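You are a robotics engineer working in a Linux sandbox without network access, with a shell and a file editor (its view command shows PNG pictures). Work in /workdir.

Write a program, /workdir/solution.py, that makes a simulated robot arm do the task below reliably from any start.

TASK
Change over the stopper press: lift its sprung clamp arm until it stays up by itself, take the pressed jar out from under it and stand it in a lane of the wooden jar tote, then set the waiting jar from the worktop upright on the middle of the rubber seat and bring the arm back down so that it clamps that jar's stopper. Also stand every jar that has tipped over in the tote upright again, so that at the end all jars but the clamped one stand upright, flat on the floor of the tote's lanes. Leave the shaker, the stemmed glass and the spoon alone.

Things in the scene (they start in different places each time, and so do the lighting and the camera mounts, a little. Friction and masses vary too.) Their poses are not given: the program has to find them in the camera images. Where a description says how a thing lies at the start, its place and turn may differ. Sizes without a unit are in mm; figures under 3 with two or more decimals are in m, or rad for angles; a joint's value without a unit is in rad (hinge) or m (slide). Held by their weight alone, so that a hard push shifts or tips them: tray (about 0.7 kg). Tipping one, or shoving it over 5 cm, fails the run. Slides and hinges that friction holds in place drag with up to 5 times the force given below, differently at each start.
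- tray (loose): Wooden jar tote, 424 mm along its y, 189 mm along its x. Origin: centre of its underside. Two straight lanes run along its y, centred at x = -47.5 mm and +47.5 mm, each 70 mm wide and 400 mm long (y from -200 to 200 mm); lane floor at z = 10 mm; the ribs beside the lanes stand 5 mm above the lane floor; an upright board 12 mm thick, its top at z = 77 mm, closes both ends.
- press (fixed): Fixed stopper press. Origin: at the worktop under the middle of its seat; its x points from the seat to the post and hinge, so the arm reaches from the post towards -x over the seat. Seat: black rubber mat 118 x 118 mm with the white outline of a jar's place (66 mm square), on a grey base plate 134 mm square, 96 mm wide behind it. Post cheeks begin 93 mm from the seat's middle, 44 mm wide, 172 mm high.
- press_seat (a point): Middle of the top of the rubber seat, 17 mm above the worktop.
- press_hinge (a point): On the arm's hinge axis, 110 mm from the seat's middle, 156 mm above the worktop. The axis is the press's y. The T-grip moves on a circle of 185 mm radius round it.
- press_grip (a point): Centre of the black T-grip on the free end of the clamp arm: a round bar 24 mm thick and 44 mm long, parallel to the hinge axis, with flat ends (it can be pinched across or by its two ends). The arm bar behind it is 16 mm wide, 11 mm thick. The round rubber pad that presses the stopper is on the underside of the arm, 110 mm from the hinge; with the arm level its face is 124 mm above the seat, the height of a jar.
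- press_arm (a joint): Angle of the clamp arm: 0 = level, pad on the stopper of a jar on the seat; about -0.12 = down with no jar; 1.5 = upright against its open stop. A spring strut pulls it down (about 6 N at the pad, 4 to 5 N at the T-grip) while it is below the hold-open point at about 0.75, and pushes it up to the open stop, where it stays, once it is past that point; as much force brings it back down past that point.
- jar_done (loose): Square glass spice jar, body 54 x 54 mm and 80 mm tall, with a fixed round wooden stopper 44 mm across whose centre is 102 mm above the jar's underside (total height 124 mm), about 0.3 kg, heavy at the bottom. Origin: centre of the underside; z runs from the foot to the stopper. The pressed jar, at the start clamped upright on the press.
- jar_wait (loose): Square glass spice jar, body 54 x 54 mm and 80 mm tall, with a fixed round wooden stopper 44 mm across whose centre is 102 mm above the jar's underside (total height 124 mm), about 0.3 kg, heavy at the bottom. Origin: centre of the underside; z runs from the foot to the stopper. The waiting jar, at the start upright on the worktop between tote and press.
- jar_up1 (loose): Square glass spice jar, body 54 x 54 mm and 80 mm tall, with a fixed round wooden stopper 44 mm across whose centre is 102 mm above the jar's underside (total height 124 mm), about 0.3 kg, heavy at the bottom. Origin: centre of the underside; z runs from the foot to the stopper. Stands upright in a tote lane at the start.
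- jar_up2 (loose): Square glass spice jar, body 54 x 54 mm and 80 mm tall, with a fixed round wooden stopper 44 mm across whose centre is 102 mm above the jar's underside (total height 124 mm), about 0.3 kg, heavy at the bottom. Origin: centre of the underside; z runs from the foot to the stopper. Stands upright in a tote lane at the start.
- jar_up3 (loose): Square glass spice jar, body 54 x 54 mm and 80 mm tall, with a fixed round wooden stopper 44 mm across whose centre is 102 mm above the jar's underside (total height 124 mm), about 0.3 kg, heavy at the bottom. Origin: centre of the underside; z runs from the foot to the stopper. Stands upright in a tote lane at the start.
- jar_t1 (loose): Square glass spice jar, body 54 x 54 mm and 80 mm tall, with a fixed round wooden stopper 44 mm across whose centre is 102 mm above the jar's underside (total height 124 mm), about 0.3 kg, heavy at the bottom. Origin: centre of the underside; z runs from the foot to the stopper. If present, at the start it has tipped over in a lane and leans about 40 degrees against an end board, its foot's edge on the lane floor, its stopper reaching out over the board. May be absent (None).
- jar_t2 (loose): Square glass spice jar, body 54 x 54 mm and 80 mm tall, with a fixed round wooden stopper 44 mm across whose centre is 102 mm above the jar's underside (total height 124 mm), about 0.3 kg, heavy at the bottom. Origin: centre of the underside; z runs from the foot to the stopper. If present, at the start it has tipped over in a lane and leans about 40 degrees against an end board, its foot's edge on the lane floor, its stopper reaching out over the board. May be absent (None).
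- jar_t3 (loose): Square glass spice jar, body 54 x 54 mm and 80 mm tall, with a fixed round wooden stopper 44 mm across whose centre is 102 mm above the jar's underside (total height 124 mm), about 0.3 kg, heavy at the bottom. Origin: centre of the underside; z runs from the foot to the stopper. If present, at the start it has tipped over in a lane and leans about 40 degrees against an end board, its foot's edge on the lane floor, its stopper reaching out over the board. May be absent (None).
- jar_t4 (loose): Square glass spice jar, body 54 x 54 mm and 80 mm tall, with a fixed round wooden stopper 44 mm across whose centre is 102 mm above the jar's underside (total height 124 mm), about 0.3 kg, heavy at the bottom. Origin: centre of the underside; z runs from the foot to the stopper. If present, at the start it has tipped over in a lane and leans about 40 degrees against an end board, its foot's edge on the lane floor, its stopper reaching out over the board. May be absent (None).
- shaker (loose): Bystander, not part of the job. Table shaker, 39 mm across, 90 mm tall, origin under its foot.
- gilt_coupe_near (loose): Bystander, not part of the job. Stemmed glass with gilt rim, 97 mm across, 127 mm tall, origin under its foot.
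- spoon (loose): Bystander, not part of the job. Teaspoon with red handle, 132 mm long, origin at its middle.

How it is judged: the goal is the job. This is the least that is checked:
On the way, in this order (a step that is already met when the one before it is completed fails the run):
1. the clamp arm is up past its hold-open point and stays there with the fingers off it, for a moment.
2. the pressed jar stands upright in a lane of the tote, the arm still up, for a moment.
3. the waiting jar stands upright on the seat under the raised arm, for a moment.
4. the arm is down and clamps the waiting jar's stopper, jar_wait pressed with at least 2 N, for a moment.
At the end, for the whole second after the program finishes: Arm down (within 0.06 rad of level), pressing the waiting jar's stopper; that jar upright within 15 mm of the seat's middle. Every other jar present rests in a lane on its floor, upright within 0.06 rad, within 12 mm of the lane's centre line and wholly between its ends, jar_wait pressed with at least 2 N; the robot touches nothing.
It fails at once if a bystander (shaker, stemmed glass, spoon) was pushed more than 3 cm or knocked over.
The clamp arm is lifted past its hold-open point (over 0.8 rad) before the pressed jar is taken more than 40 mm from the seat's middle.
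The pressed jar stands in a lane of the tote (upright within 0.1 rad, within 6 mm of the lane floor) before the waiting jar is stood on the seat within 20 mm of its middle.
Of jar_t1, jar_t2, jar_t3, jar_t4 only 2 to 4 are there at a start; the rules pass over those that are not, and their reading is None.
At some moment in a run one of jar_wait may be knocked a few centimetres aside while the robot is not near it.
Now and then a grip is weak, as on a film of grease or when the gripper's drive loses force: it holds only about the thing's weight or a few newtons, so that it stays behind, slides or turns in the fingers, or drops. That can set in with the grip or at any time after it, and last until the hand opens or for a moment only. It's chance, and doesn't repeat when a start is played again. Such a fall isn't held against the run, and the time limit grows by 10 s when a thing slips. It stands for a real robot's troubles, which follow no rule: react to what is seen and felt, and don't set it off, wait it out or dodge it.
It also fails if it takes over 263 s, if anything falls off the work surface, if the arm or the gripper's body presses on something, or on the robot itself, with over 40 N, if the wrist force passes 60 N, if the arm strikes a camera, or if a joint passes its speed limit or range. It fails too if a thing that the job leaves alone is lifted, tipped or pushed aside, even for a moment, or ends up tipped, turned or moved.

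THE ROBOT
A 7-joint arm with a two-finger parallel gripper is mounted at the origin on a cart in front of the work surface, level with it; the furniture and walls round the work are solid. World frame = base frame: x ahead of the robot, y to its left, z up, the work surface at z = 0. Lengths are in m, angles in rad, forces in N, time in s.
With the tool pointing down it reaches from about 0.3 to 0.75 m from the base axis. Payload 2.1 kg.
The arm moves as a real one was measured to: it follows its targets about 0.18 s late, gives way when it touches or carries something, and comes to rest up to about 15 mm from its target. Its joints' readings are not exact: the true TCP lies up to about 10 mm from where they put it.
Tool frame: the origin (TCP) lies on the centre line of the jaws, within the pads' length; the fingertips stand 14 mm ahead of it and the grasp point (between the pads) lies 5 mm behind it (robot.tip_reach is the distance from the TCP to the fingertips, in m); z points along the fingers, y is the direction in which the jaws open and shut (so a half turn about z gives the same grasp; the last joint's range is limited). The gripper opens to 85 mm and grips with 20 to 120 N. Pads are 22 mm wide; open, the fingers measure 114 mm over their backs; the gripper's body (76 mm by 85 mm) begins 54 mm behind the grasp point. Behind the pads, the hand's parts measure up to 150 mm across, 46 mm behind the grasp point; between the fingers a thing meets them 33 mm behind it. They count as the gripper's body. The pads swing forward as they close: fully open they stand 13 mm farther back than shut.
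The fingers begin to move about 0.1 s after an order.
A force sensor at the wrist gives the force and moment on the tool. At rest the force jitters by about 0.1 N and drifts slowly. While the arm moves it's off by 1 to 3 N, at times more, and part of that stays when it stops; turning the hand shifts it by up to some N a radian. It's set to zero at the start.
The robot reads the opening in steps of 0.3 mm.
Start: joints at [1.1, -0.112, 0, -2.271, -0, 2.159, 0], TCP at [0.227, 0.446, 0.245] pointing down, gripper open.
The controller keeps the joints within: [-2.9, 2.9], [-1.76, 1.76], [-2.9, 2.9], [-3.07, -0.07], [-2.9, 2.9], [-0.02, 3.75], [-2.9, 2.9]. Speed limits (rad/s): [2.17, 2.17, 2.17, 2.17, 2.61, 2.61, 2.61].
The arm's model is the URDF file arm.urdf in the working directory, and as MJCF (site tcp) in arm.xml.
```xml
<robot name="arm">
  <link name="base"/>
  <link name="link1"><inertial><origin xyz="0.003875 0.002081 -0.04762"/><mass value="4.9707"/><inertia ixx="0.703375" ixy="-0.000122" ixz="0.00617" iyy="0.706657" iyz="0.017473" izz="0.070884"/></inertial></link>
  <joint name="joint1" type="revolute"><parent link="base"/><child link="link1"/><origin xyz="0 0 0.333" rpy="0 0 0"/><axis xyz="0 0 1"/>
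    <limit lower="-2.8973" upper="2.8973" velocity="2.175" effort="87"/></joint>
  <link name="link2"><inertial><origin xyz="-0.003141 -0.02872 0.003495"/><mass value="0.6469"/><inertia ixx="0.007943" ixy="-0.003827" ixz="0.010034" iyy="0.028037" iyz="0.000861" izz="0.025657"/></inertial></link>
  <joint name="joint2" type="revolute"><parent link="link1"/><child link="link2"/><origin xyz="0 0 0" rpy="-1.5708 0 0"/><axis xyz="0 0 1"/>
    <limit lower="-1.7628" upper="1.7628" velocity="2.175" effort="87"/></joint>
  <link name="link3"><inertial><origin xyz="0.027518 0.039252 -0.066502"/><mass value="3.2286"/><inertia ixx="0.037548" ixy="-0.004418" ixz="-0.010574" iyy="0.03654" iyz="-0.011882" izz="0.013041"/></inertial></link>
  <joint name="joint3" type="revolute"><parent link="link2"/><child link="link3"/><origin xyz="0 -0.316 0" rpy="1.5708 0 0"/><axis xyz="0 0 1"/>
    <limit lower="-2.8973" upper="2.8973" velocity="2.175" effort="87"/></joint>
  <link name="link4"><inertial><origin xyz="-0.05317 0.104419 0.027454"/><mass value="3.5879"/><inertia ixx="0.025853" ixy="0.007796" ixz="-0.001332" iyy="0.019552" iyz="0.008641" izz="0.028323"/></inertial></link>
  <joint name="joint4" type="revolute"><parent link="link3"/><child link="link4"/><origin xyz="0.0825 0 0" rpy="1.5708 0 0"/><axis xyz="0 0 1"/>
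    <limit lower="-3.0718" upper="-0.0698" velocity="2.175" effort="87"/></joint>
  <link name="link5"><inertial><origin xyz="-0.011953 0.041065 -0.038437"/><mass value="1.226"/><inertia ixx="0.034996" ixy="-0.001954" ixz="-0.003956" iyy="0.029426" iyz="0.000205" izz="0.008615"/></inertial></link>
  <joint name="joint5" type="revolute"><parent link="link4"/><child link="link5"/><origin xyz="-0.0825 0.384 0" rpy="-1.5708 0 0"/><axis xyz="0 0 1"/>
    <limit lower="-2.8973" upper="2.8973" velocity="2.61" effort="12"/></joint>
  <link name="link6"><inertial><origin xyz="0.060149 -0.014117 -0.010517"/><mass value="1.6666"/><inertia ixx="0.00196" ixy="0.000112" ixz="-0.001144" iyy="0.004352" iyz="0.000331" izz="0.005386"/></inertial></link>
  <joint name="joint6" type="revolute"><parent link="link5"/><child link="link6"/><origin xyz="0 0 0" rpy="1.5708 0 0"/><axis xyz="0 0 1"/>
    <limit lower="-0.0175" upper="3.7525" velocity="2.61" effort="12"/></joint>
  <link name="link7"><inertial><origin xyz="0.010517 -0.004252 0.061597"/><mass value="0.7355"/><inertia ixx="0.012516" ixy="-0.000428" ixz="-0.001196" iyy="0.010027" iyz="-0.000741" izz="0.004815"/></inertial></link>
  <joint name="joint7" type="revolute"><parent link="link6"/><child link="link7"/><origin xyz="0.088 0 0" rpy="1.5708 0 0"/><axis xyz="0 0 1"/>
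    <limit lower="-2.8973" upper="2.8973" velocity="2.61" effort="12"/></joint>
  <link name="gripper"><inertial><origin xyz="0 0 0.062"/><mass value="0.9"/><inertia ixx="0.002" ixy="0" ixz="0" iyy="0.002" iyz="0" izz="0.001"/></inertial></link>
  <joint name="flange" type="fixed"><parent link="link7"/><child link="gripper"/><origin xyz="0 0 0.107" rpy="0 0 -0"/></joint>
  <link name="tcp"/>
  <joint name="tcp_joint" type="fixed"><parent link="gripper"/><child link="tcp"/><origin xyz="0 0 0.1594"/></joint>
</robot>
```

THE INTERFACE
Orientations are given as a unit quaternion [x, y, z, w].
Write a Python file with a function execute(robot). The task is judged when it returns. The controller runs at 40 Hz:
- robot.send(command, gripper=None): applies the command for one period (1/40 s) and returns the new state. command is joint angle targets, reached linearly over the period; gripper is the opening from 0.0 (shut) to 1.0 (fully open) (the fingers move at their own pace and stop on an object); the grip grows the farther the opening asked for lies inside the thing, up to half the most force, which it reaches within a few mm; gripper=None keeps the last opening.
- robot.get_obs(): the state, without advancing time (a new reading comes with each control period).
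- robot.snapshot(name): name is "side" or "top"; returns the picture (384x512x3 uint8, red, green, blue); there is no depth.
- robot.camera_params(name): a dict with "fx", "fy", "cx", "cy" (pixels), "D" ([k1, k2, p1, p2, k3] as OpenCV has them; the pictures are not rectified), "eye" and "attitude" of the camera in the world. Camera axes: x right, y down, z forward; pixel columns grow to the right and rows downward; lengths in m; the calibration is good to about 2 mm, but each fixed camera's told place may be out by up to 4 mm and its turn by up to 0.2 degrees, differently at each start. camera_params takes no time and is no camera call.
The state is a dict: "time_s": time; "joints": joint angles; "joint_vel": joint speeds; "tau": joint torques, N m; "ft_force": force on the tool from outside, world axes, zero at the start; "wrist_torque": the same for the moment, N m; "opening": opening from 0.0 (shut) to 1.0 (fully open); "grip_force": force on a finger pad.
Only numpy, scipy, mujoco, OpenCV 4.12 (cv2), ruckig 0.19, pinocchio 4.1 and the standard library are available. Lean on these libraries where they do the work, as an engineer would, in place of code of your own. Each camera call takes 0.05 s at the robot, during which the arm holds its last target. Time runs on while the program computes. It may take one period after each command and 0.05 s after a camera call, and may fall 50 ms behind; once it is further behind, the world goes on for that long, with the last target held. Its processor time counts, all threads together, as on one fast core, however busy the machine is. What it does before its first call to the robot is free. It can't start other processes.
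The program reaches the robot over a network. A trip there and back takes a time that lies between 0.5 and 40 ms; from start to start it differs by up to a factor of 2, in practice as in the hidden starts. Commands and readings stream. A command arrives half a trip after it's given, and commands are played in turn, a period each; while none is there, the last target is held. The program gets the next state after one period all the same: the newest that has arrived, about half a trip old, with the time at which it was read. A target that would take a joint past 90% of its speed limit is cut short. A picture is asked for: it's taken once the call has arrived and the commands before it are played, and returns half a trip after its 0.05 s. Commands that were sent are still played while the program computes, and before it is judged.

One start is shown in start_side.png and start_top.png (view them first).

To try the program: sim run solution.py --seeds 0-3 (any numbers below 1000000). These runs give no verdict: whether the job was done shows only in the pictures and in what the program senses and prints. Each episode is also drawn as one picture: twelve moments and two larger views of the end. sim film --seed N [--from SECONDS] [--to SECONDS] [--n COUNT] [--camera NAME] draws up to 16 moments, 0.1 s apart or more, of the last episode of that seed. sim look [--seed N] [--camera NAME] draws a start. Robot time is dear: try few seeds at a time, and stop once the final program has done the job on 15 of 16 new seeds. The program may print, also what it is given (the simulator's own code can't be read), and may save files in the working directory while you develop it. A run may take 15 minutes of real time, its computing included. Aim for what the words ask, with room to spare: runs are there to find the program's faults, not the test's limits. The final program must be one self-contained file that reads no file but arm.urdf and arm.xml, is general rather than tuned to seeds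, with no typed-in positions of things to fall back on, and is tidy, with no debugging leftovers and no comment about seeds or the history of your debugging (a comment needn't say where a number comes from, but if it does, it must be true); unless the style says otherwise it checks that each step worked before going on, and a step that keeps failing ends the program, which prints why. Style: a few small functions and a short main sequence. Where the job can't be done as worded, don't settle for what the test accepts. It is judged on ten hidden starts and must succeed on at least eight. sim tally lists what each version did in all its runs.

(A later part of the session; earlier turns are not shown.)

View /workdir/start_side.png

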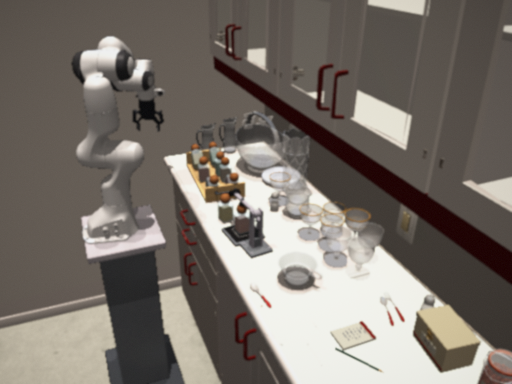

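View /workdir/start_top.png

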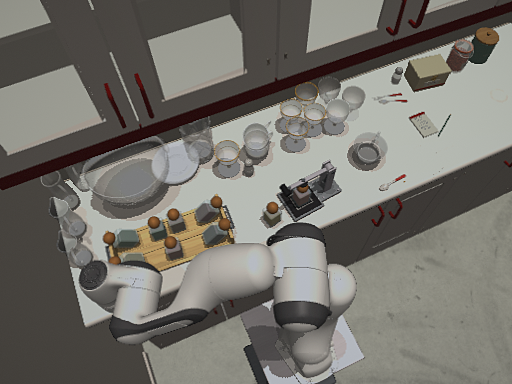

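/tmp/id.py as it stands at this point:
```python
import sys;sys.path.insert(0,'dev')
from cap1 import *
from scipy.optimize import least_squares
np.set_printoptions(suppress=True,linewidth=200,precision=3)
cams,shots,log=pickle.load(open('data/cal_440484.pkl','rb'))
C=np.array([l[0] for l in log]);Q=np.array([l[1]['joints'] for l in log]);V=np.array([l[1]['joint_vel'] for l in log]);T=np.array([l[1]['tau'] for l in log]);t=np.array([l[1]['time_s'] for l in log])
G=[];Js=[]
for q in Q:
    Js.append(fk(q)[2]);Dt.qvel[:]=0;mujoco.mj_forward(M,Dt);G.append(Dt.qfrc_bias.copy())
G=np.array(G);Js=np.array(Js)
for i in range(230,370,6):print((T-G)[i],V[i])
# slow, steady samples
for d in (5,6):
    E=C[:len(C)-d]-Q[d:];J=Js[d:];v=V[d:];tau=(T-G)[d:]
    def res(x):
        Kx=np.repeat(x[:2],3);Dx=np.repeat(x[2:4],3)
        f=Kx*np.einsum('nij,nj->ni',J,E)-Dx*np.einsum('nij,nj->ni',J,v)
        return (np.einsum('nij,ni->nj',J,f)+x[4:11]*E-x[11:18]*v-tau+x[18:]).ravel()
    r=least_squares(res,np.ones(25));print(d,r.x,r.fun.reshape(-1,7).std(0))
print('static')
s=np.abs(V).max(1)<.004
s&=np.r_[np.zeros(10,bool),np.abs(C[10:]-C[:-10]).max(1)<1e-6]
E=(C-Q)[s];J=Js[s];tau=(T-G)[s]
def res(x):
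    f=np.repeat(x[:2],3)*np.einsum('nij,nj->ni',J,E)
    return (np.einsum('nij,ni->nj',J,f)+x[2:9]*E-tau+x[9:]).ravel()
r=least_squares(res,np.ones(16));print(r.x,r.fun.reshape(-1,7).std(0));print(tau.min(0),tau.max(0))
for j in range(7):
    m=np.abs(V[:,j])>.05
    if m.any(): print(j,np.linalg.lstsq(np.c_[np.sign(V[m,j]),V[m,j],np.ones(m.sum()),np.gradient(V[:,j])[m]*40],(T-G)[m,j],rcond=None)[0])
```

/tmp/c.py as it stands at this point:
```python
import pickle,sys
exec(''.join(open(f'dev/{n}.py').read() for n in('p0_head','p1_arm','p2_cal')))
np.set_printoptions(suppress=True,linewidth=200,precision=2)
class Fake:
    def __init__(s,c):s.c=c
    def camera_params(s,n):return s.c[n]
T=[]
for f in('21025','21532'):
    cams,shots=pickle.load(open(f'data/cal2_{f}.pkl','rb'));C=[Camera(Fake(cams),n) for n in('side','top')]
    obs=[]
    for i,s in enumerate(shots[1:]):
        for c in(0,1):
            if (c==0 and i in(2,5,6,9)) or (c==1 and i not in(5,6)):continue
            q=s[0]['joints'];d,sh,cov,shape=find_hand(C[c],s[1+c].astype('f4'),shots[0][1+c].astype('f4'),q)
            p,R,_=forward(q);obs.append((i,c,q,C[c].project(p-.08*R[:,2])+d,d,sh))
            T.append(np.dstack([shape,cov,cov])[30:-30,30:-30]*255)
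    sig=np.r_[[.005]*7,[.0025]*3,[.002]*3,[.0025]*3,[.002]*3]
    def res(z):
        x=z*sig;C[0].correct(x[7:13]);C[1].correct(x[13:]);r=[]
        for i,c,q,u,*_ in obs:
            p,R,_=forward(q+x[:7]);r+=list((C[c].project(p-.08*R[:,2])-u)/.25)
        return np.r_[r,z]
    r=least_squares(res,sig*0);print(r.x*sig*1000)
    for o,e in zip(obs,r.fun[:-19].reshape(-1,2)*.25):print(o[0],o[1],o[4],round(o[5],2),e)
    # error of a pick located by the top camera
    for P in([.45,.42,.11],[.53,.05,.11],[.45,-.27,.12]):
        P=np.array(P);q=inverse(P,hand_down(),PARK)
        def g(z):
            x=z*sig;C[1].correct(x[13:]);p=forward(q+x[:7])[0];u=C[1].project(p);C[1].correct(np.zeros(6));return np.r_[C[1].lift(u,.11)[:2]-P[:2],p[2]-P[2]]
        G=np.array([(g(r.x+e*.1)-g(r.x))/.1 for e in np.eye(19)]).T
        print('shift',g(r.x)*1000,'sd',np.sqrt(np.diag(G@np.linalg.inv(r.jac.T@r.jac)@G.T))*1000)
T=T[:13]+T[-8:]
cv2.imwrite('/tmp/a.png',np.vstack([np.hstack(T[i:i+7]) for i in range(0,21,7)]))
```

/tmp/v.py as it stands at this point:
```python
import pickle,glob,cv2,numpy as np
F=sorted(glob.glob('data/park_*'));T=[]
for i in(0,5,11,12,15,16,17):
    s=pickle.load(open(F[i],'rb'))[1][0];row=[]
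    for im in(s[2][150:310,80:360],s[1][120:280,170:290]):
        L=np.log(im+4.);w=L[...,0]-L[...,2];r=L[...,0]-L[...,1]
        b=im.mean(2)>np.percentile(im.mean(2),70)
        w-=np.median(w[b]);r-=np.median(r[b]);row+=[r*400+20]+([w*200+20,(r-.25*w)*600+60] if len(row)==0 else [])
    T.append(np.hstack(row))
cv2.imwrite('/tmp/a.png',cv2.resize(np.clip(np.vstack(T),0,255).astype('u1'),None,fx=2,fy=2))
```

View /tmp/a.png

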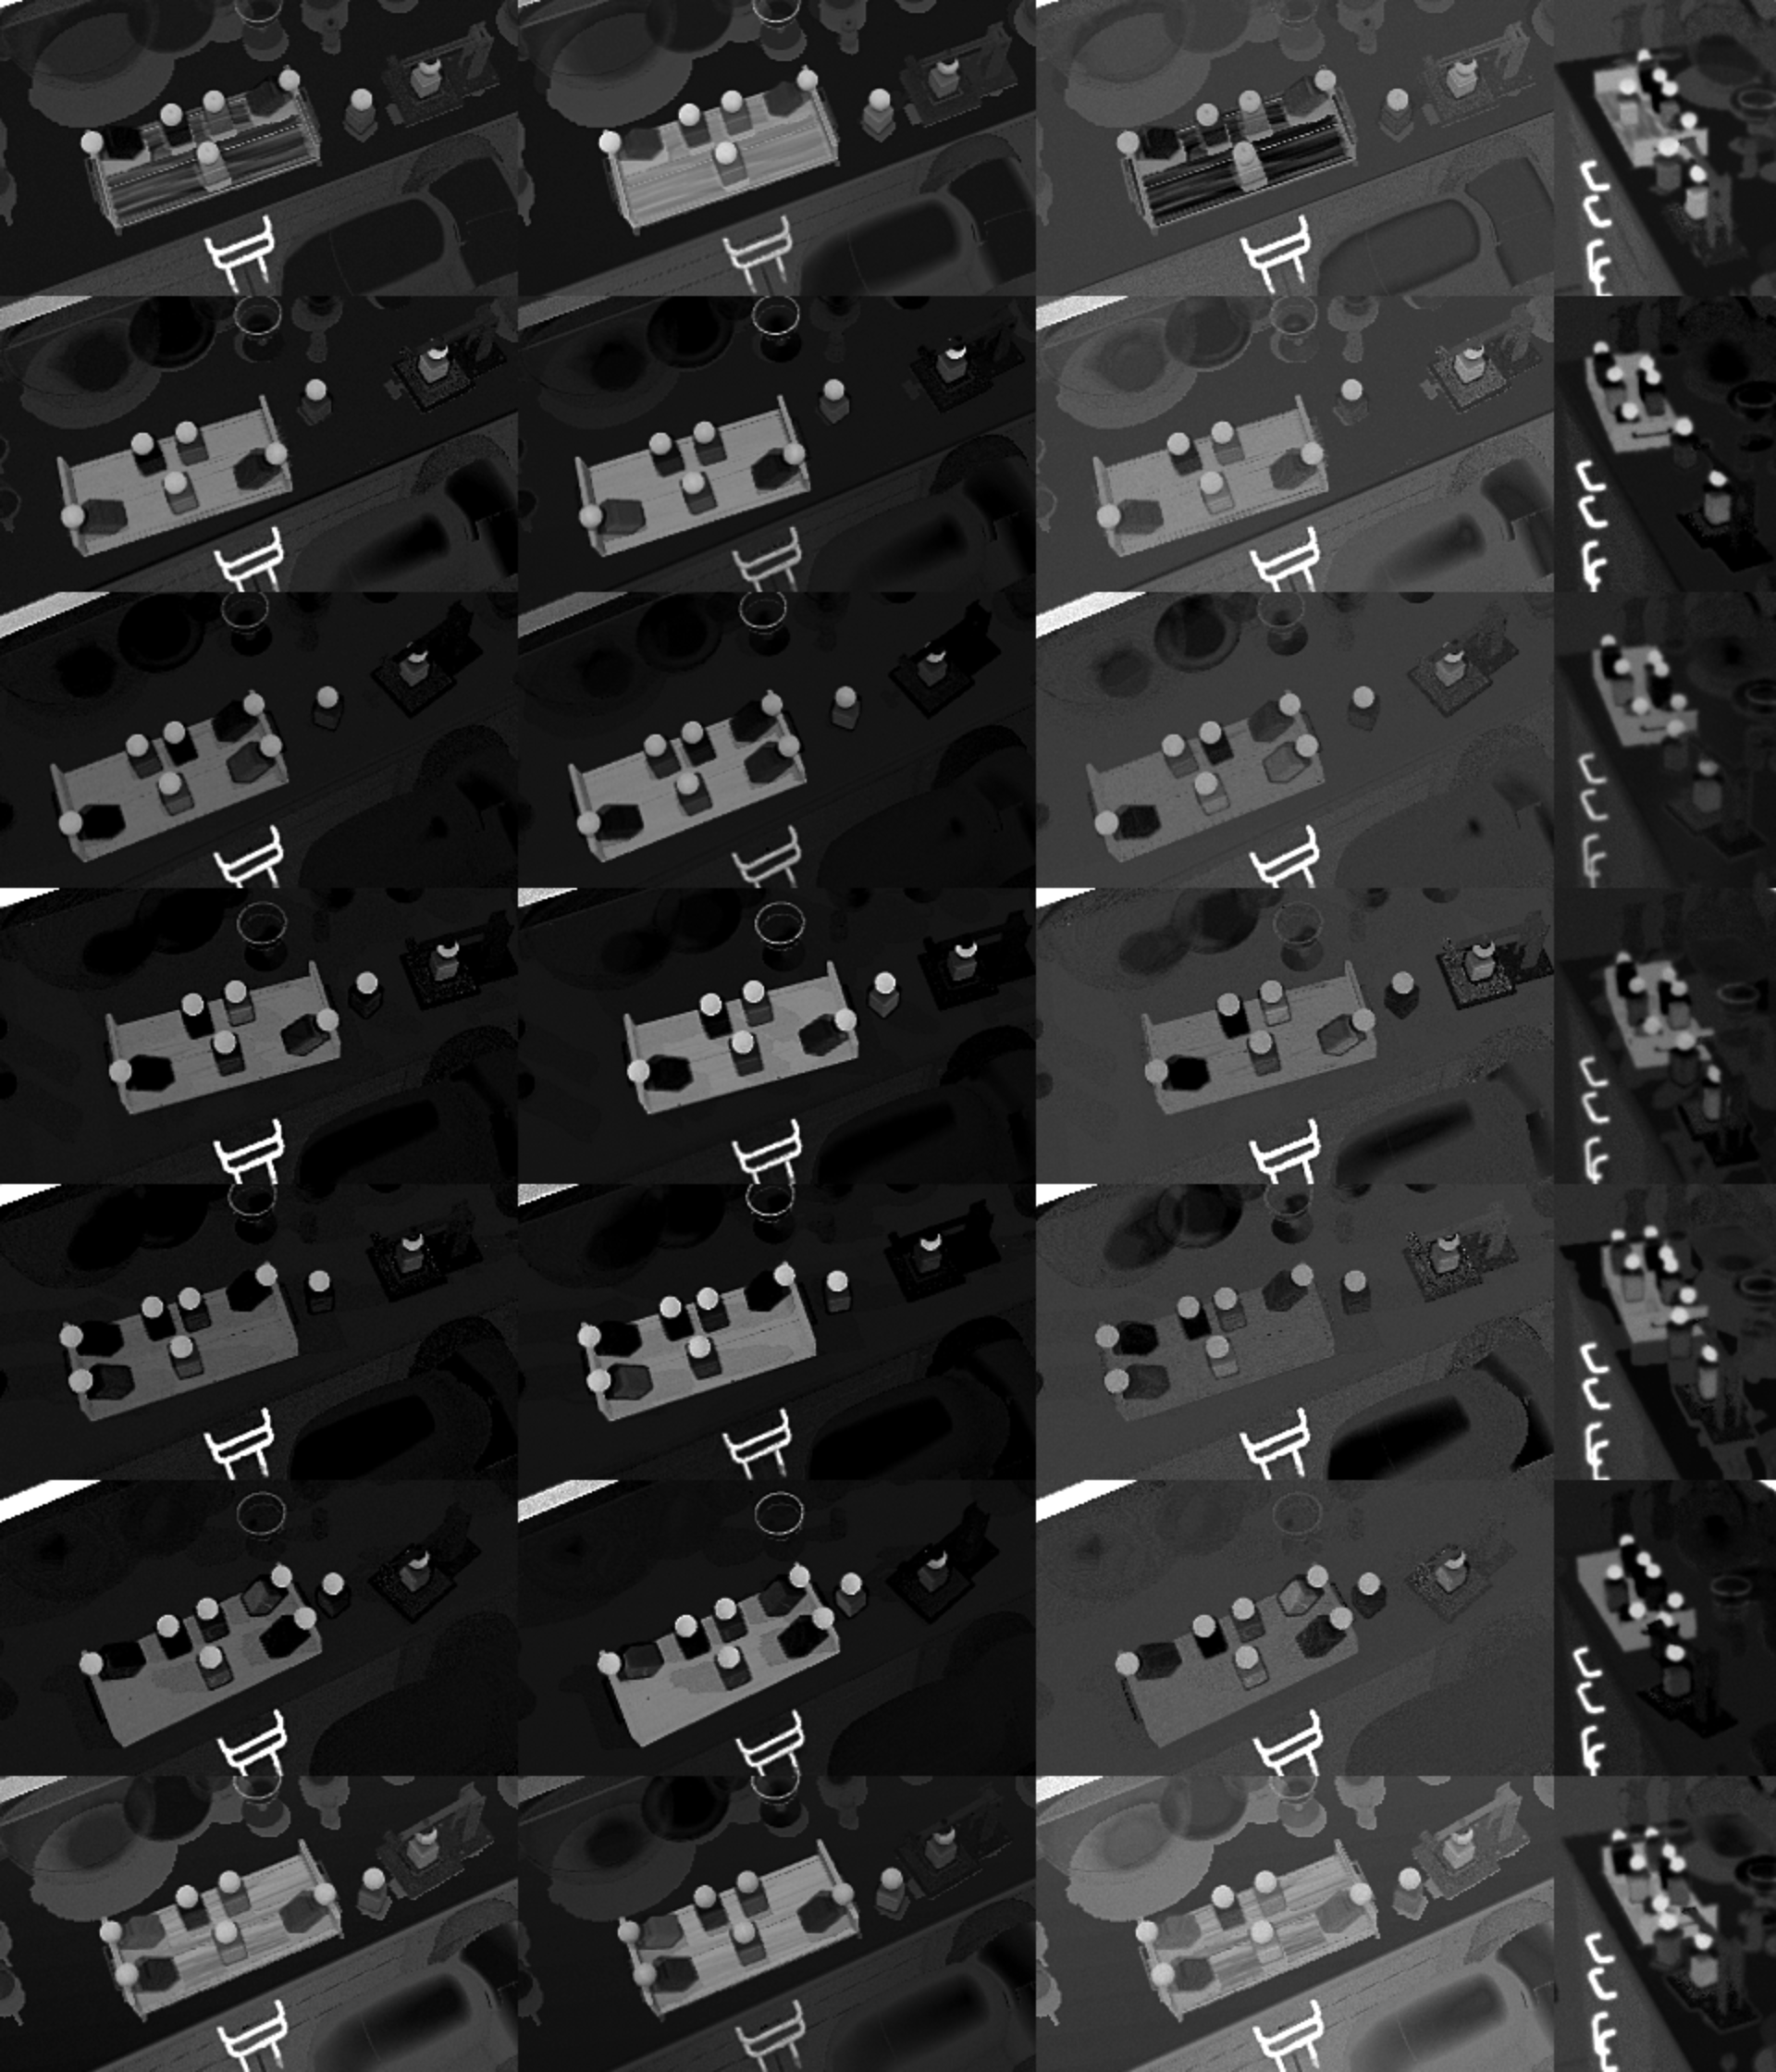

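```bash
cd /workdir; cat > dev/p3_see.py <<'E'
# ---------------------------------------------------------------- the things and how to find them

WORK_AREA = (0.30, 0.68), (-0.45, 0.58)   # x and y range of the worktop that is searched
BALL_RADIUS, BALL_HEIGHT, JAR_HALF = 0.022, 0.102, 0.027
LANES, LANE_HALF, LANE_END, LANE_FLOOR, BOARD_TOP = (-0.0475, 0.0475), 0.035, 0.2, 0.010, 0.077
SEAT_TOP, HINGE, GRIP_RADIUS, OPEN_STOP = 0.017, np.array([0.110, 0.0, 0.156]), 0.185, 1.5
FILL = [0.024, 0.005, 0.068]


@dataclass
class Frame:
    """Place and turn of a thing that stands flat on the worktop."""
    x: float
    y: float
    yaw: float

    def world(self, local):
        return np.asarray(local) @ turn(z=self.yaw).T + [self.x, self.y, 0]

    def local(self, world):
        return (np.asarray(world) - [self.x, self.y, 0]) @ turn(z=self.yaw)


@dataclass
class Jar:
    ball: np.ndarray
    rot: np.ndarray

    @property
    def foot(self):
        return self.ball - BALL_HEIGHT * self.rot[:, 2]

    @property
    def tilt(self):
        return np.arccos(min(self.rot[2, 2], 1.0))

    @property
    def yaw(self):
        """Heading of a side face once the jar hangs upright."""
        axis = np.cross(self.rot[:, 2], UP)
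        face = turn(*(axis * self.tilt / max(np.linalg.norm(axis), 1e-9))) @ self.rot[:, 0]
        return np.arctan2(face[1], face[0])


class View:
    """One picture. Ratios of colours are used because shadows hardly change them."""

    def __init__(self, camera, picture):
        self.camera, self.colour = camera, np.log(picture + 6)
        self.brightness = self.colour.mean(2)
        self.redness = self.colour[..., 0] - self.colour[..., 1]
        self.warmth = self.colour[..., 0] - self.colour[..., 2]

    def across(self, image, edges, count, gap=0.8):
        """Steps in image, left minus right, at points along edges (..., 2, 3); those points; edge lengths."""
        ends = self.camera.project(edges)
        along = ends[..., 1:, :] - ends[..., :1, :]
        length = np.linalg.norm(along, axis=-1)
        points = ends[..., :1, :] + along * ((np.arange(count) + 0.5) / count)[:, None]
        left = gap * along[..., ::-1] * [1, -1] / (length[..., None] + 1e-9)
        return sample(image, points + left) - sample(image, points - left), points, length

    def plan(self, image, height, cell=0.004):
        """The work area at a height, seen from straight above; and the place of each cell."""
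        grid = np.stack(np.meshgrid(*[np.arange(*span, cell) for span in WORK_AREA], [height], indexing="ij"), -1)[:, :, 0]
        return sample(image, self.camera.project(grid)), grid


def sample(image, pixels):
    flat = pixels.reshape(-1, 2).astype(np.float32)
    padded = np.resize(flat, (len(flat) // 512 + 1, 512, 2))
    values = cv2.remap(image, padded, None, cv2.INTER_LINEAR, borderMode=cv2.BORDER_REPLICATE)
    return values.reshape(-1, *image.shape[2:])[:len(flat)].reshape(pixels.shape[:-1] + image.shape[2:])


def climb(score, guess, step, rounds, reach=2):
    """Maximise score over ever finer grids; returns the best parameters and their score."""
    grid = np.array(list(itertools.product(range(-reach, reach + 1), repeat=len(guess))))
    for k in range(rounds):
        trials = guess + grid * np.array(step) / 2 ** k
        scores = score(trials)
        guess = trials[scores.argmax()]
    return guess, scores.max()


def fit_outline(view, image, edges, guess, step, scale, gap=0.8):
    """Pose (x, y, yaw) at which image is higher to the left of the model's edges than to their right."""
    def score(poses):
        rots = Rotation.from_rotvec(poses[:, 2:] * UP).as_matrix()
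        placed = np.einsum("nij,sej->nsei", rots, edges) + (poses * [1, 1, 0])[:, None, None]
        steps, _, length = view.across(image, placed, 16, gap)
        return (np.tanh(steps / scale) * length).mean((1, 2)) / length.mean((1, 2))
    return climb(score, np.array(guess), step, 4)


def chain(*corners):
    """Edges through corners given in mm."""
    return np.array(list(zip(corners, corners[1:]))) / 1000


def find_tote(view):
    warmth, grid = view.plan(view.warmth, LANE_FLOOR)
    wood = (warmth > np.percentile(warmth, 30) + 0.3).astype(np.uint8)
    wood = cv2.morphologyEx(wood, cv2.MORPH_OPEN, np.ones((3, 3)))
    slab = np.ones((47, 106), np.float32)
    row, column = np.unravel_index(cv2.filter2D(wood.astype(np.float32), -1, slab, borderType=cv2.BORDER_CONSTANT).argmax(), wood.shape)
    guess = [*grid[row, column, :2], 0.0]
    sides = [chain((-94.5, 212, 0), (-94.5, 0, 0), (-94.5, -212, 0)), chain((94.5, -200, 15), (94.5, 0, 15), (94.5, 200, 15)),
             chain((-94.5, -212, 77), (94.5, -212, 77)), chain((94.5, 212, 77), (-94.5, 212, 77))]
    for step, gap in (((0.012, 0.012, 0.1), 5), ((0.003, 0.003, 0.015), 1)):
        guess, quality = fit_outline(view, view.warmth, np.concatenate(sides), guess, step, 0.5, gap)
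    return Frame(*guess), quality


def find_press(view):
    brightness, grid = view.plan(view.brightness, SEAT_TOP)
    row, column = np.unravel_index(cv2.blur(brightness, (29, 29)).argmin(), brightness.shape)
    mat = chain((59, -59, 17), (59, -20, 17))[:, ::-1], chain((59, -59, 15), (0, -59, 15), (-59, -59, 15), (-59, -20, 15), (-59, 20, 15))
    line = chain((-35, 33, 17), (-35, -35, 17), (33, -35, 17)), chain((33, -31, 17), (-31, -31, 17), (-31, 33, 17))
    plate = chain((67, -67, 0), (-67, -67, 0), (-67, 67, 0)), chain((140, -48, 0), (75, -48, 0))
    bar = chain((-50, -8, 161), (90, -8, 161)), chain((90, 8, 161), (-50, 8, 161))
    edges = np.concatenate([*mat, *line, *plate])
    x, y = grid[row, column, :2]
    fits = [fit_outline(view, view.brightness, edges, (x + dx, y + dy, yaw - np.pi / 2), (0.003, 0.003, 0.04), 0.6)
            for dx in (-0.012, 0, 0.012) for dy in (-0.012, 0, 0.012) for yaw in (-0.3, -0.1, 0.1, 0.3)]
    pose, quality = max(fits, key=lambda fit: fit[1])
    return Frame(*pose), quality, edges


def ball_rim(view, pixels, radius):
    """How much redder it is inside than outside, all round circles about pixels."""
    ring = np.array([[np.cos(t), np.sin(t)] for t in np.arange(32) * np.pi / 16])
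    around = pixels[..., None, :]
    return sample(view.redness, around + (radius - 0.9) * ring) - sample(view.redness, around + (radius + 0.9) * ring)


def ball_size(view, point):
    return BALL_RADIUS * view.camera.focal[0] / ((point - view.camera.eye) @ view.camera.rot[:, 2])


def centre_ball(view, pixel, radius):
    return climb(lambda p: np.tanh(ball_rim(view, p, radius) / 0.25).mean(-1), pixel, (0.8, 0.8), 4)[0]


def find_balls(view):
    """Pixels of the stoppers, best first, each with the share of its rim that shows."""
    redness, grid = view.plan(view.redness, BALL_HEIGHT, 0.003)
    core = cv2.GaussianBlur(redness, (0, 0), 4)
    blobs = core - 0.5 * cv2.GaussianBlur(redness, (0, 0), 9)
    peaks = (blobs == cv2.dilate(blobs, np.ones((9, 9)))) & (core > np.percentile(redness, 30) + 0.15)
    found = []
    for point in grid[peaks]:
        radius = ball_size(view, point)
        pixel = centre_ball(view, view.camera.project(point), radius)
        inside = sample(view.redness, pixel + np.mgrid[-3:4, -3:4].reshape(2, -1).T)
        found.append((np.clip(ball_rim(view, pixel, radius) / 0.06, 0, 1).mean(), np.median(inside), inside.std(), pixel))
    found.sort(key=lambda f: -f[0])
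    return found


def fit_jar(view, pixel, floor_at):
    """Pose of the jar whose stopper is at pixel, from the edges of its coloured fill."""
    corners = box((-FILL[0], FILL[0]), (-FILL[0], FILL[0]), (FILL[1] - BALL_HEIGHT, FILL[2] - BALL_HEIGHT))
    pairs = np.array([(a, b) for a in range(8) for b in range(a) if a ^ b in (1, 2, 4)])
    middle, half = corners.mean(0), np.ptp(corners, axis=0) / 2
    faces = np.round((corners[pairs].mean(1) - middle) / half)   # per edge, the two faces that meet there
    floor = floor_at(view.camera.lift(pixel, 0.08))
    radius = ball_size(view, view.camera.lift(pixel, 0.1))

    def pose(params):
        rots = (Rotation.from_rotvec(params * [1, 1, 0]) * Rotation.from_rotvec(params * UP)).as_matrix()
        height = BALL_HEIGHT * np.maximum(rots[:, 2, 2], 0) + JAR_HALF * np.abs(rots[:, 2, :2]).sum(1)
        return view.camera.lift(pixel, floor + height), rots

    def score(params):
        balls, rots = pose(params)
        edges = np.einsum("nij,sej->nsei", rots, corners[pairs]) + balls[:, None, None]
        towards = np.einsum("nij,ni->nj", rots, view.camera.eye - balls)
        visible = (towards[:, None] * faces > 0.03).any(-1)
        steps, points, length = view.across(view.colour, edges, 6)
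        clear = np.linalg.norm(points - pixel, axis=-1) > radius + 1
        steps = steps - 0.6 * steps.mean(-1, keepdims=True)
        steps /= np.sqrt((steps ** 2).sum(-1, keepdims=True) + 0.2 ** 2)
        return (np.linalg.norm((steps * clear[..., None]).mean(2), axis=-1) * length[..., 0] * visible).sum(1)

    standing = np.array([[0, 0, spin] for spin in np.arange(0, np.pi / 2, 0.08)])
    fallen = np.array([[-tilt * np.sin(way), tilt * np.cos(way), way]
                       for tilt in np.linspace(0.3, np.pi / 2, 9) for way in np.arange(0, 2 * np.pi, 0.13)])
    fits = [climb(score, trials[score(trials).argmax()], (0.05, 0.05, 0.06), 4, 1) for trials in (standing, fallen)]
    params = max(fits, key=lambda fit: fit[1])[0]
    ball, rot = pose(params[None])
    return Jar(ball[0], rot[0]), [f[1] for f in fits], corners[pairs]


E
cat > /tmp/s.py <<'E'
import pickle,sys,glob,time
exec(''.join(open(f'dev/{n}.py').read() for n in('p0_head','p1_arm','p2_cal','p3_see')))
np.set_printoptions(suppress=True,linewidth=200,precision=2)
class Fake:
    def __init__(s,c):s.c=c
    def camera_params(s,n):return s.c[n]
T=[];Z=4
for f in sorted(glob.glob('data/park_*')):
    cams,shots=pickle.load(open(f,'rb'));cam=Camera(Fake(cams),'top');v=View(cam,shots[0][2].astype('f4'))
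    im=cv2.resize(shots[0][2][...,::-1],None,fx=Z,fy=Z,interpolation=cv2.INTER_CUBIC)
    def draw(E,c=(0,255,0)):
        for a,b in ((cam.project(E)+.5)*Z-.5).round().astype(int):cv2.line(im,a,b,c)
    t0=time.time();tote,q=find_tote(v);t1=time.time();press,q2,E=find_press(v);t2=time.time();B=find_balls(v);t3=time.time()
    print(f[-9:-4],np.array([tote.x,tote.y,tote.yaw,q]),np.array([press.x,press.y,press.yaw,q2]),np.array([t1-t0,t2-t1,t3-t2]))
    print('   ',' '.join(f'{b[0]:.2f}/{b[1]:.2f}/{b[2]:.2f}' for b in B[:12]))
    draw(press.world(E));draw(press.world(chain((-75,-22,156),(-75,22,156),(-75,0,156),(110,0,156))),(0,0,255));draw(tote.world(chain((-94.5,212,0),(-94.5,-212,0),(-94.5,-212,77),(94.5,-212,77),(94.5,-200,15),(94.5,200,15),(94.5,212,77),(-94.5,212,77))))
    for b in B:
        if b[0]>.8:
            j,s,E=fit_jar(v,b[3],lambda p:.01*(abs(tote.local(p)[1])<.22));draw(E@j.rot.T+j.ball,(255,0,0));cv2.circle(im,((b[3]+.5)*Z).astype(int),26,(0,255,255))
            if '-v' in sys.argv:print('      ',(tote.local(j.ball)*1000).round(),(tote.local(j.foot)*1000).round(),round(j.tilt,2),round(wrap(j.yaw-tote.yaw,np.pi/2),2),np.array(s))
    T.append(im[150*Z:300*Z,90*Z:350*Z])
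for k in range(3):cv2.imwrite(f'/tmp/s{k}.png',np.vstack([np.hstack(T[i:i+2]) for i in range(k*6,k*6+6,2)]))
E
python /tmp/s.py
```

View /tmp/s2.png

```text
19664 [ 0.48  0.19 -0.01  0.42] [ 0.45 -0.27 -1.57  0.7 ] [0.03 0.38 0.02]
    1.00/0.35/0.02 1.00/0.36/0.02 1.00/0.37/0.02 1.00/0.37/0.01 0.99/0.38/0.01 0.96/0.35/0.02 0.73/0.18/0.07 0.70/0.24/0.05 0.66/0.13/0.04 0.61/0.23/0.07 0.55/0.15/0.07 0.54/0.19/0.06
20053 [ 0.49  0.28 -0.09  0.6 ] [ 0.41 -0.33 -1.56  0.77] [0.02 0.3  0.02]
    1.00/0.39/0.02 1.00/0.39/0.02 1.00/0.36/0.03 1.00/0.38/0.02 1.00/0.39/0.02 0.99/0.39/0.02 0.98/0.38/0.02 0.97/0.37/0.03 0.81/0.16/0.05 0.71/0.20/0.05 0.69/0.15/0.03 0.63/0.14/0.05
20113 [ 0.48  0.22 -0.05  0.53] [ 0.46 -0.22 -1.7   0.74] [0.02 0.32 0.02]
    1.00/0.38/0.01 1.00/0.36/0.02 1.00/0.37/0.02 1.00/0.37/0.02 1.00/0.38/0.01 0.99/0.35/0.02 0.99/0.38/0.02 0.98/0.36/0.01 0.64/0.26/0.02 0.53/0.25/0.02 0.43/0.25/0.01 0.42/0.26/0.00
20409 [ 0.47  0.26 -0.09  0.59] [ 0.48 -0.26 -1.47  0.86] [0.02 0.31 0.02]
    1.00/0.43/0.01 1.00/0.42/0.01 1.00/0.43/0.01 1.00/0.43/0.01 1.00/0.43/0.01 1.00/0.43/0.01 0.65/0.27/0.20 0.53/0.25/0.01 0.51/0.24/0.02 0.48/0.24/0.01 0.45/0.24/0.01 0.44/0.24/0.01
20490 [ 0.49  0.3  -0.08  0.48] [ 0.48 -0.21 -1.66  0.75] [0.02 0.32 0.03]
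    1.00/0.37/0.03 1.00/0.39/0.02 1.00/0.38/0.02 1.00/0.39/0.02 0.98/0.38/0.02 0.96/0.38/0.02 0.74/0.23/0.02 0.74/0.22/0.02 0.60/0.11/0.06 0.59/0.20/0.03 0.59/0.25/0.01 0.53/0.27/0.01
20554 [ 0.47  0.27 -0.09  0.66] [ 0.47 -0.3  -1.49  0.82] [0.02 0.31 0.03]
    1.00/0.38/0.02 1.00/0.40/0.01 1.00/0.39/0.01 1.00/0.39/0.02 1.00/0.39/0.01 1.00/0.39/0.01 0.78/0.23/0.03 0.64/0.27/0.03 0.57/0.28/0.06 0.56/0.28/0.02 0.53/0.13/0.16 0.53/0.28/0.01
20788 [ 0.5   0.26 -0.07  0.65] [ 0.48 -0.27 -1.66  0.89] [0.02 0.35 0.04]
    1.00/0.43/0.01 1.00/0.43/0.01 1.00/0.43/0.01 1.00/0.43/0.01 1.00/0.43/0.01 1.00/0.43/0.01 1.00/0.43/0.01 1.00/0.43/0.01 0.73/0.26/0.03 0.72/0.26/0.02 0.72/0.25/0.02 0.66/0.24/0.03
20917 [0.5  0.26 0.03 0.61] [ 0.46 -0.24 -1.37  0.86] [0.02 0.31 0.02]
    1.00/0.49/0.01 1.00/0.49/0.01 1.00/0.49/0.01 1.00/0.49/0.01 1.00/0.49/0.01 1.00/0.49/0.01 1.00/0.49/0.01 0.84/0.24/0.06 0.70/0.21/0.07 0.62/0.25/0.05 0.57/0.15/0.19 0.51/0.08/0.08
20987 [0.47 0.23 0.07 0.52] [ 0.5  -0.25 -1.41  0.85] [0.02 0.33 0.02]
    1.00/0.44/0.01 1.00/0.44/0.01 1.00/0.44/0.01 1.00/0.44/0.01 1.00/0.44/0.01 1.00/0.44/0.01 1.00/0.44/0.01 1.00/0.44/0.01 0.66/0.27/0.01 0.65/0.17/0.21 0.63/0.28/0.01 0.46/0.27/0.01
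20996 [0.49 0.22 0.05 0.67] [ 0.48 -0.25 -1.33  0.85] [0.02 0.34 0.03]
    1.00/0.43/0.01 1.00/0.43/0.01 1.00/0.44/0.01 1.00/0.43/0.01 1.00/0.44/0.01 0.99/0.44/0.01 0.79/0.22/0.04 0.73/0.29/0.02 0.71/0.20/0.04 0.66/0.29/0.02 0.65/0.28/0.08 0.65/0.22/0.05
21098 [ 0.47  0.26 -0.03  0.72] [ 0.42 -0.24 -1.36  0.87] [0.02 0.31 0.03]
    1.00/0.45/0.01 1.00/0.45/0.01 1.00/0.45/0.01 1.00/0.45/0.01 1.00/0.45/0.01 1.00/0.45/0.01 0.72/0.15/0.04 0.71/0.22/0.04 0.71/0.22/0.04 0.63/0.23/0.05 0.61/0.12/0.14 0.60/0.18/0.04
21334 [ 0.48  0.27 -0.07  0.58] [ 0.46 -0.27 -1.37  0.75] [0.02 0.32 0.02]
    1.00/0.40/0.01 1.00/0.43/0.01 1.00/0.42/0.01 1.00/0.40/0.02 1.00/0.40/0.01 1.00/0.41/0.01 1.00/0.42/0.01 0.68/0.27/0.03 0.66/0.28/0.02 0.52/0.29/0.01 0.47/0.29/0.04 0.46/0.29/0.01
21443 [ 0.48  0.17 -0.1   0.67] [ 0.46 -0.3  -1.65  0.79] [0.02 0.3  0.02]
    1.00/0.41/0.01 1.00/0.41/0.01 1.00/0.42/0.01 1.00/0.42/0.01 1.00/0.42/0.01 1.00/0.42/0.01 0.66/0.29/0.00 0.60/0.28/0.01 0.52/0.28/0.01 0.47/0.30/0.01 0.46/0.30/0.01 0.41/0.28/0.01
21462 [ 0.48  0.25 -0.    0.64] [ 0.4  -0.25 -1.67  0.7 ] [0.02 0.3  0.02]
    1.00/0.42/0.01 1.00/0.41/0.02 1.00/0.40/0.02 1.00/0.42/0.02 1.00/0.42/0.02 1.00/0.39/0.03 0.86/0.24/0.07 0.63/0.10/0.07 0.63/0.12/0.09 0.57/0.18/0.08
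21587 [ 0.48  0.26 -0.04  0.73] [ 0.44 -0.27 -1.69  0.87] [0.02 0.3  0.03]
    1.00/0.46/0.01 1.00/0.46/0.01 1.00/0.46/0.01 1.00/0.46/0.02 1.00/0.46/0.01 1.00/0.46/0.01 0.79/0.20/0.11 0.76/0.19/0.07 0.74/0.20/0.04 0.70/0.12/0.07 0.67/0.26/0.08 0.65/0.21/0.04
21789 [ 0.49  0.22 -0.08  0.55] [ 0.47 -0.27 -1.62  0.82] [0.02 0.32 0.02]
    1.00/0.44/0.01 1.00/0.44/0.01 1.00/0.44/0.01 1.00/0.44/0.01 1.00/0.44/0.01 1.00/0.43/0.01 1.00/0.43/0.02 0.67/0.12/0.20 0.50/0.26/0.01 0.43/0.26/0.01 0.42/0.26/0.01 0.39/0.25/0.01
22258 [0.47 0.2  0.01 0.57] [ 0.42 -0.24 -1.31  0.58] [0.02 0.32 0.02]
    1.00/0.43/0.02 1.00/0.44/0.02 1.00/0.43/0.02 1.00/0.44/0.01 1.00/0.43/0.01 1.00/0.44/0.02 1.00/0.44/0.02 0.50/0.26/0.01 0.43/0.26/0.01 0.43/0.26/0.00 0.42/0.23/0.02 0.40/0.26/0.01
22314 [ 0.47  0.17 -0.03  0.61] [ 0.45 -0.26 -1.46  0.68] [0.02 0.32 0.03]
    1.00/0.35/0.02 1.00/0.37/0.02 1.00/0.36/0.02 1.00/0.35/0.02 0.95/0.35/0.02 0.93/0.35/0.02 0.92/0.35/0.02 0.89/0.26/0.02 0.76/0.23/0.01 0.70/0.23/0.03 0.56/0.28/0.03 0.55/0.24/0.03
22327 [0.47 0.21 0.05 0.74] [ 0.43 -0.33 -1.56  0.87] [0.02 0.32 0.03]
    1.00/0.47/0.01 1.00/0.47/0.01 1.00/0.47/0.01 1.00/0.47/0.01 1.00/0.47/0.01 1.00/0.47/0.01 0.84/0.26/0.10 0.78/0.24/0.11 0.69/0.26/0.06 0.68/0.30/0.07 0.67/0.24/0.25 0.65/0.29/0.06
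22680 [ 0.48  0.2  -0.06  0.63] [ 0.45 -0.31 -1.38  0.93] [0.02 0.32 0.03]
    1.00/0.44/0.01 1.00/0.44/0.01 1.00/0.44/0.01 1.00/0.44/0.01 1.00/0.44/0.01 1.00/0.44/0.01 1.00/0.43/0.01 1.00/0.43/0.01 0.80/0.25/0.07 0.74/0.04/0.18 0.73/0.26/0.04 0.64/0.21/0.03
```

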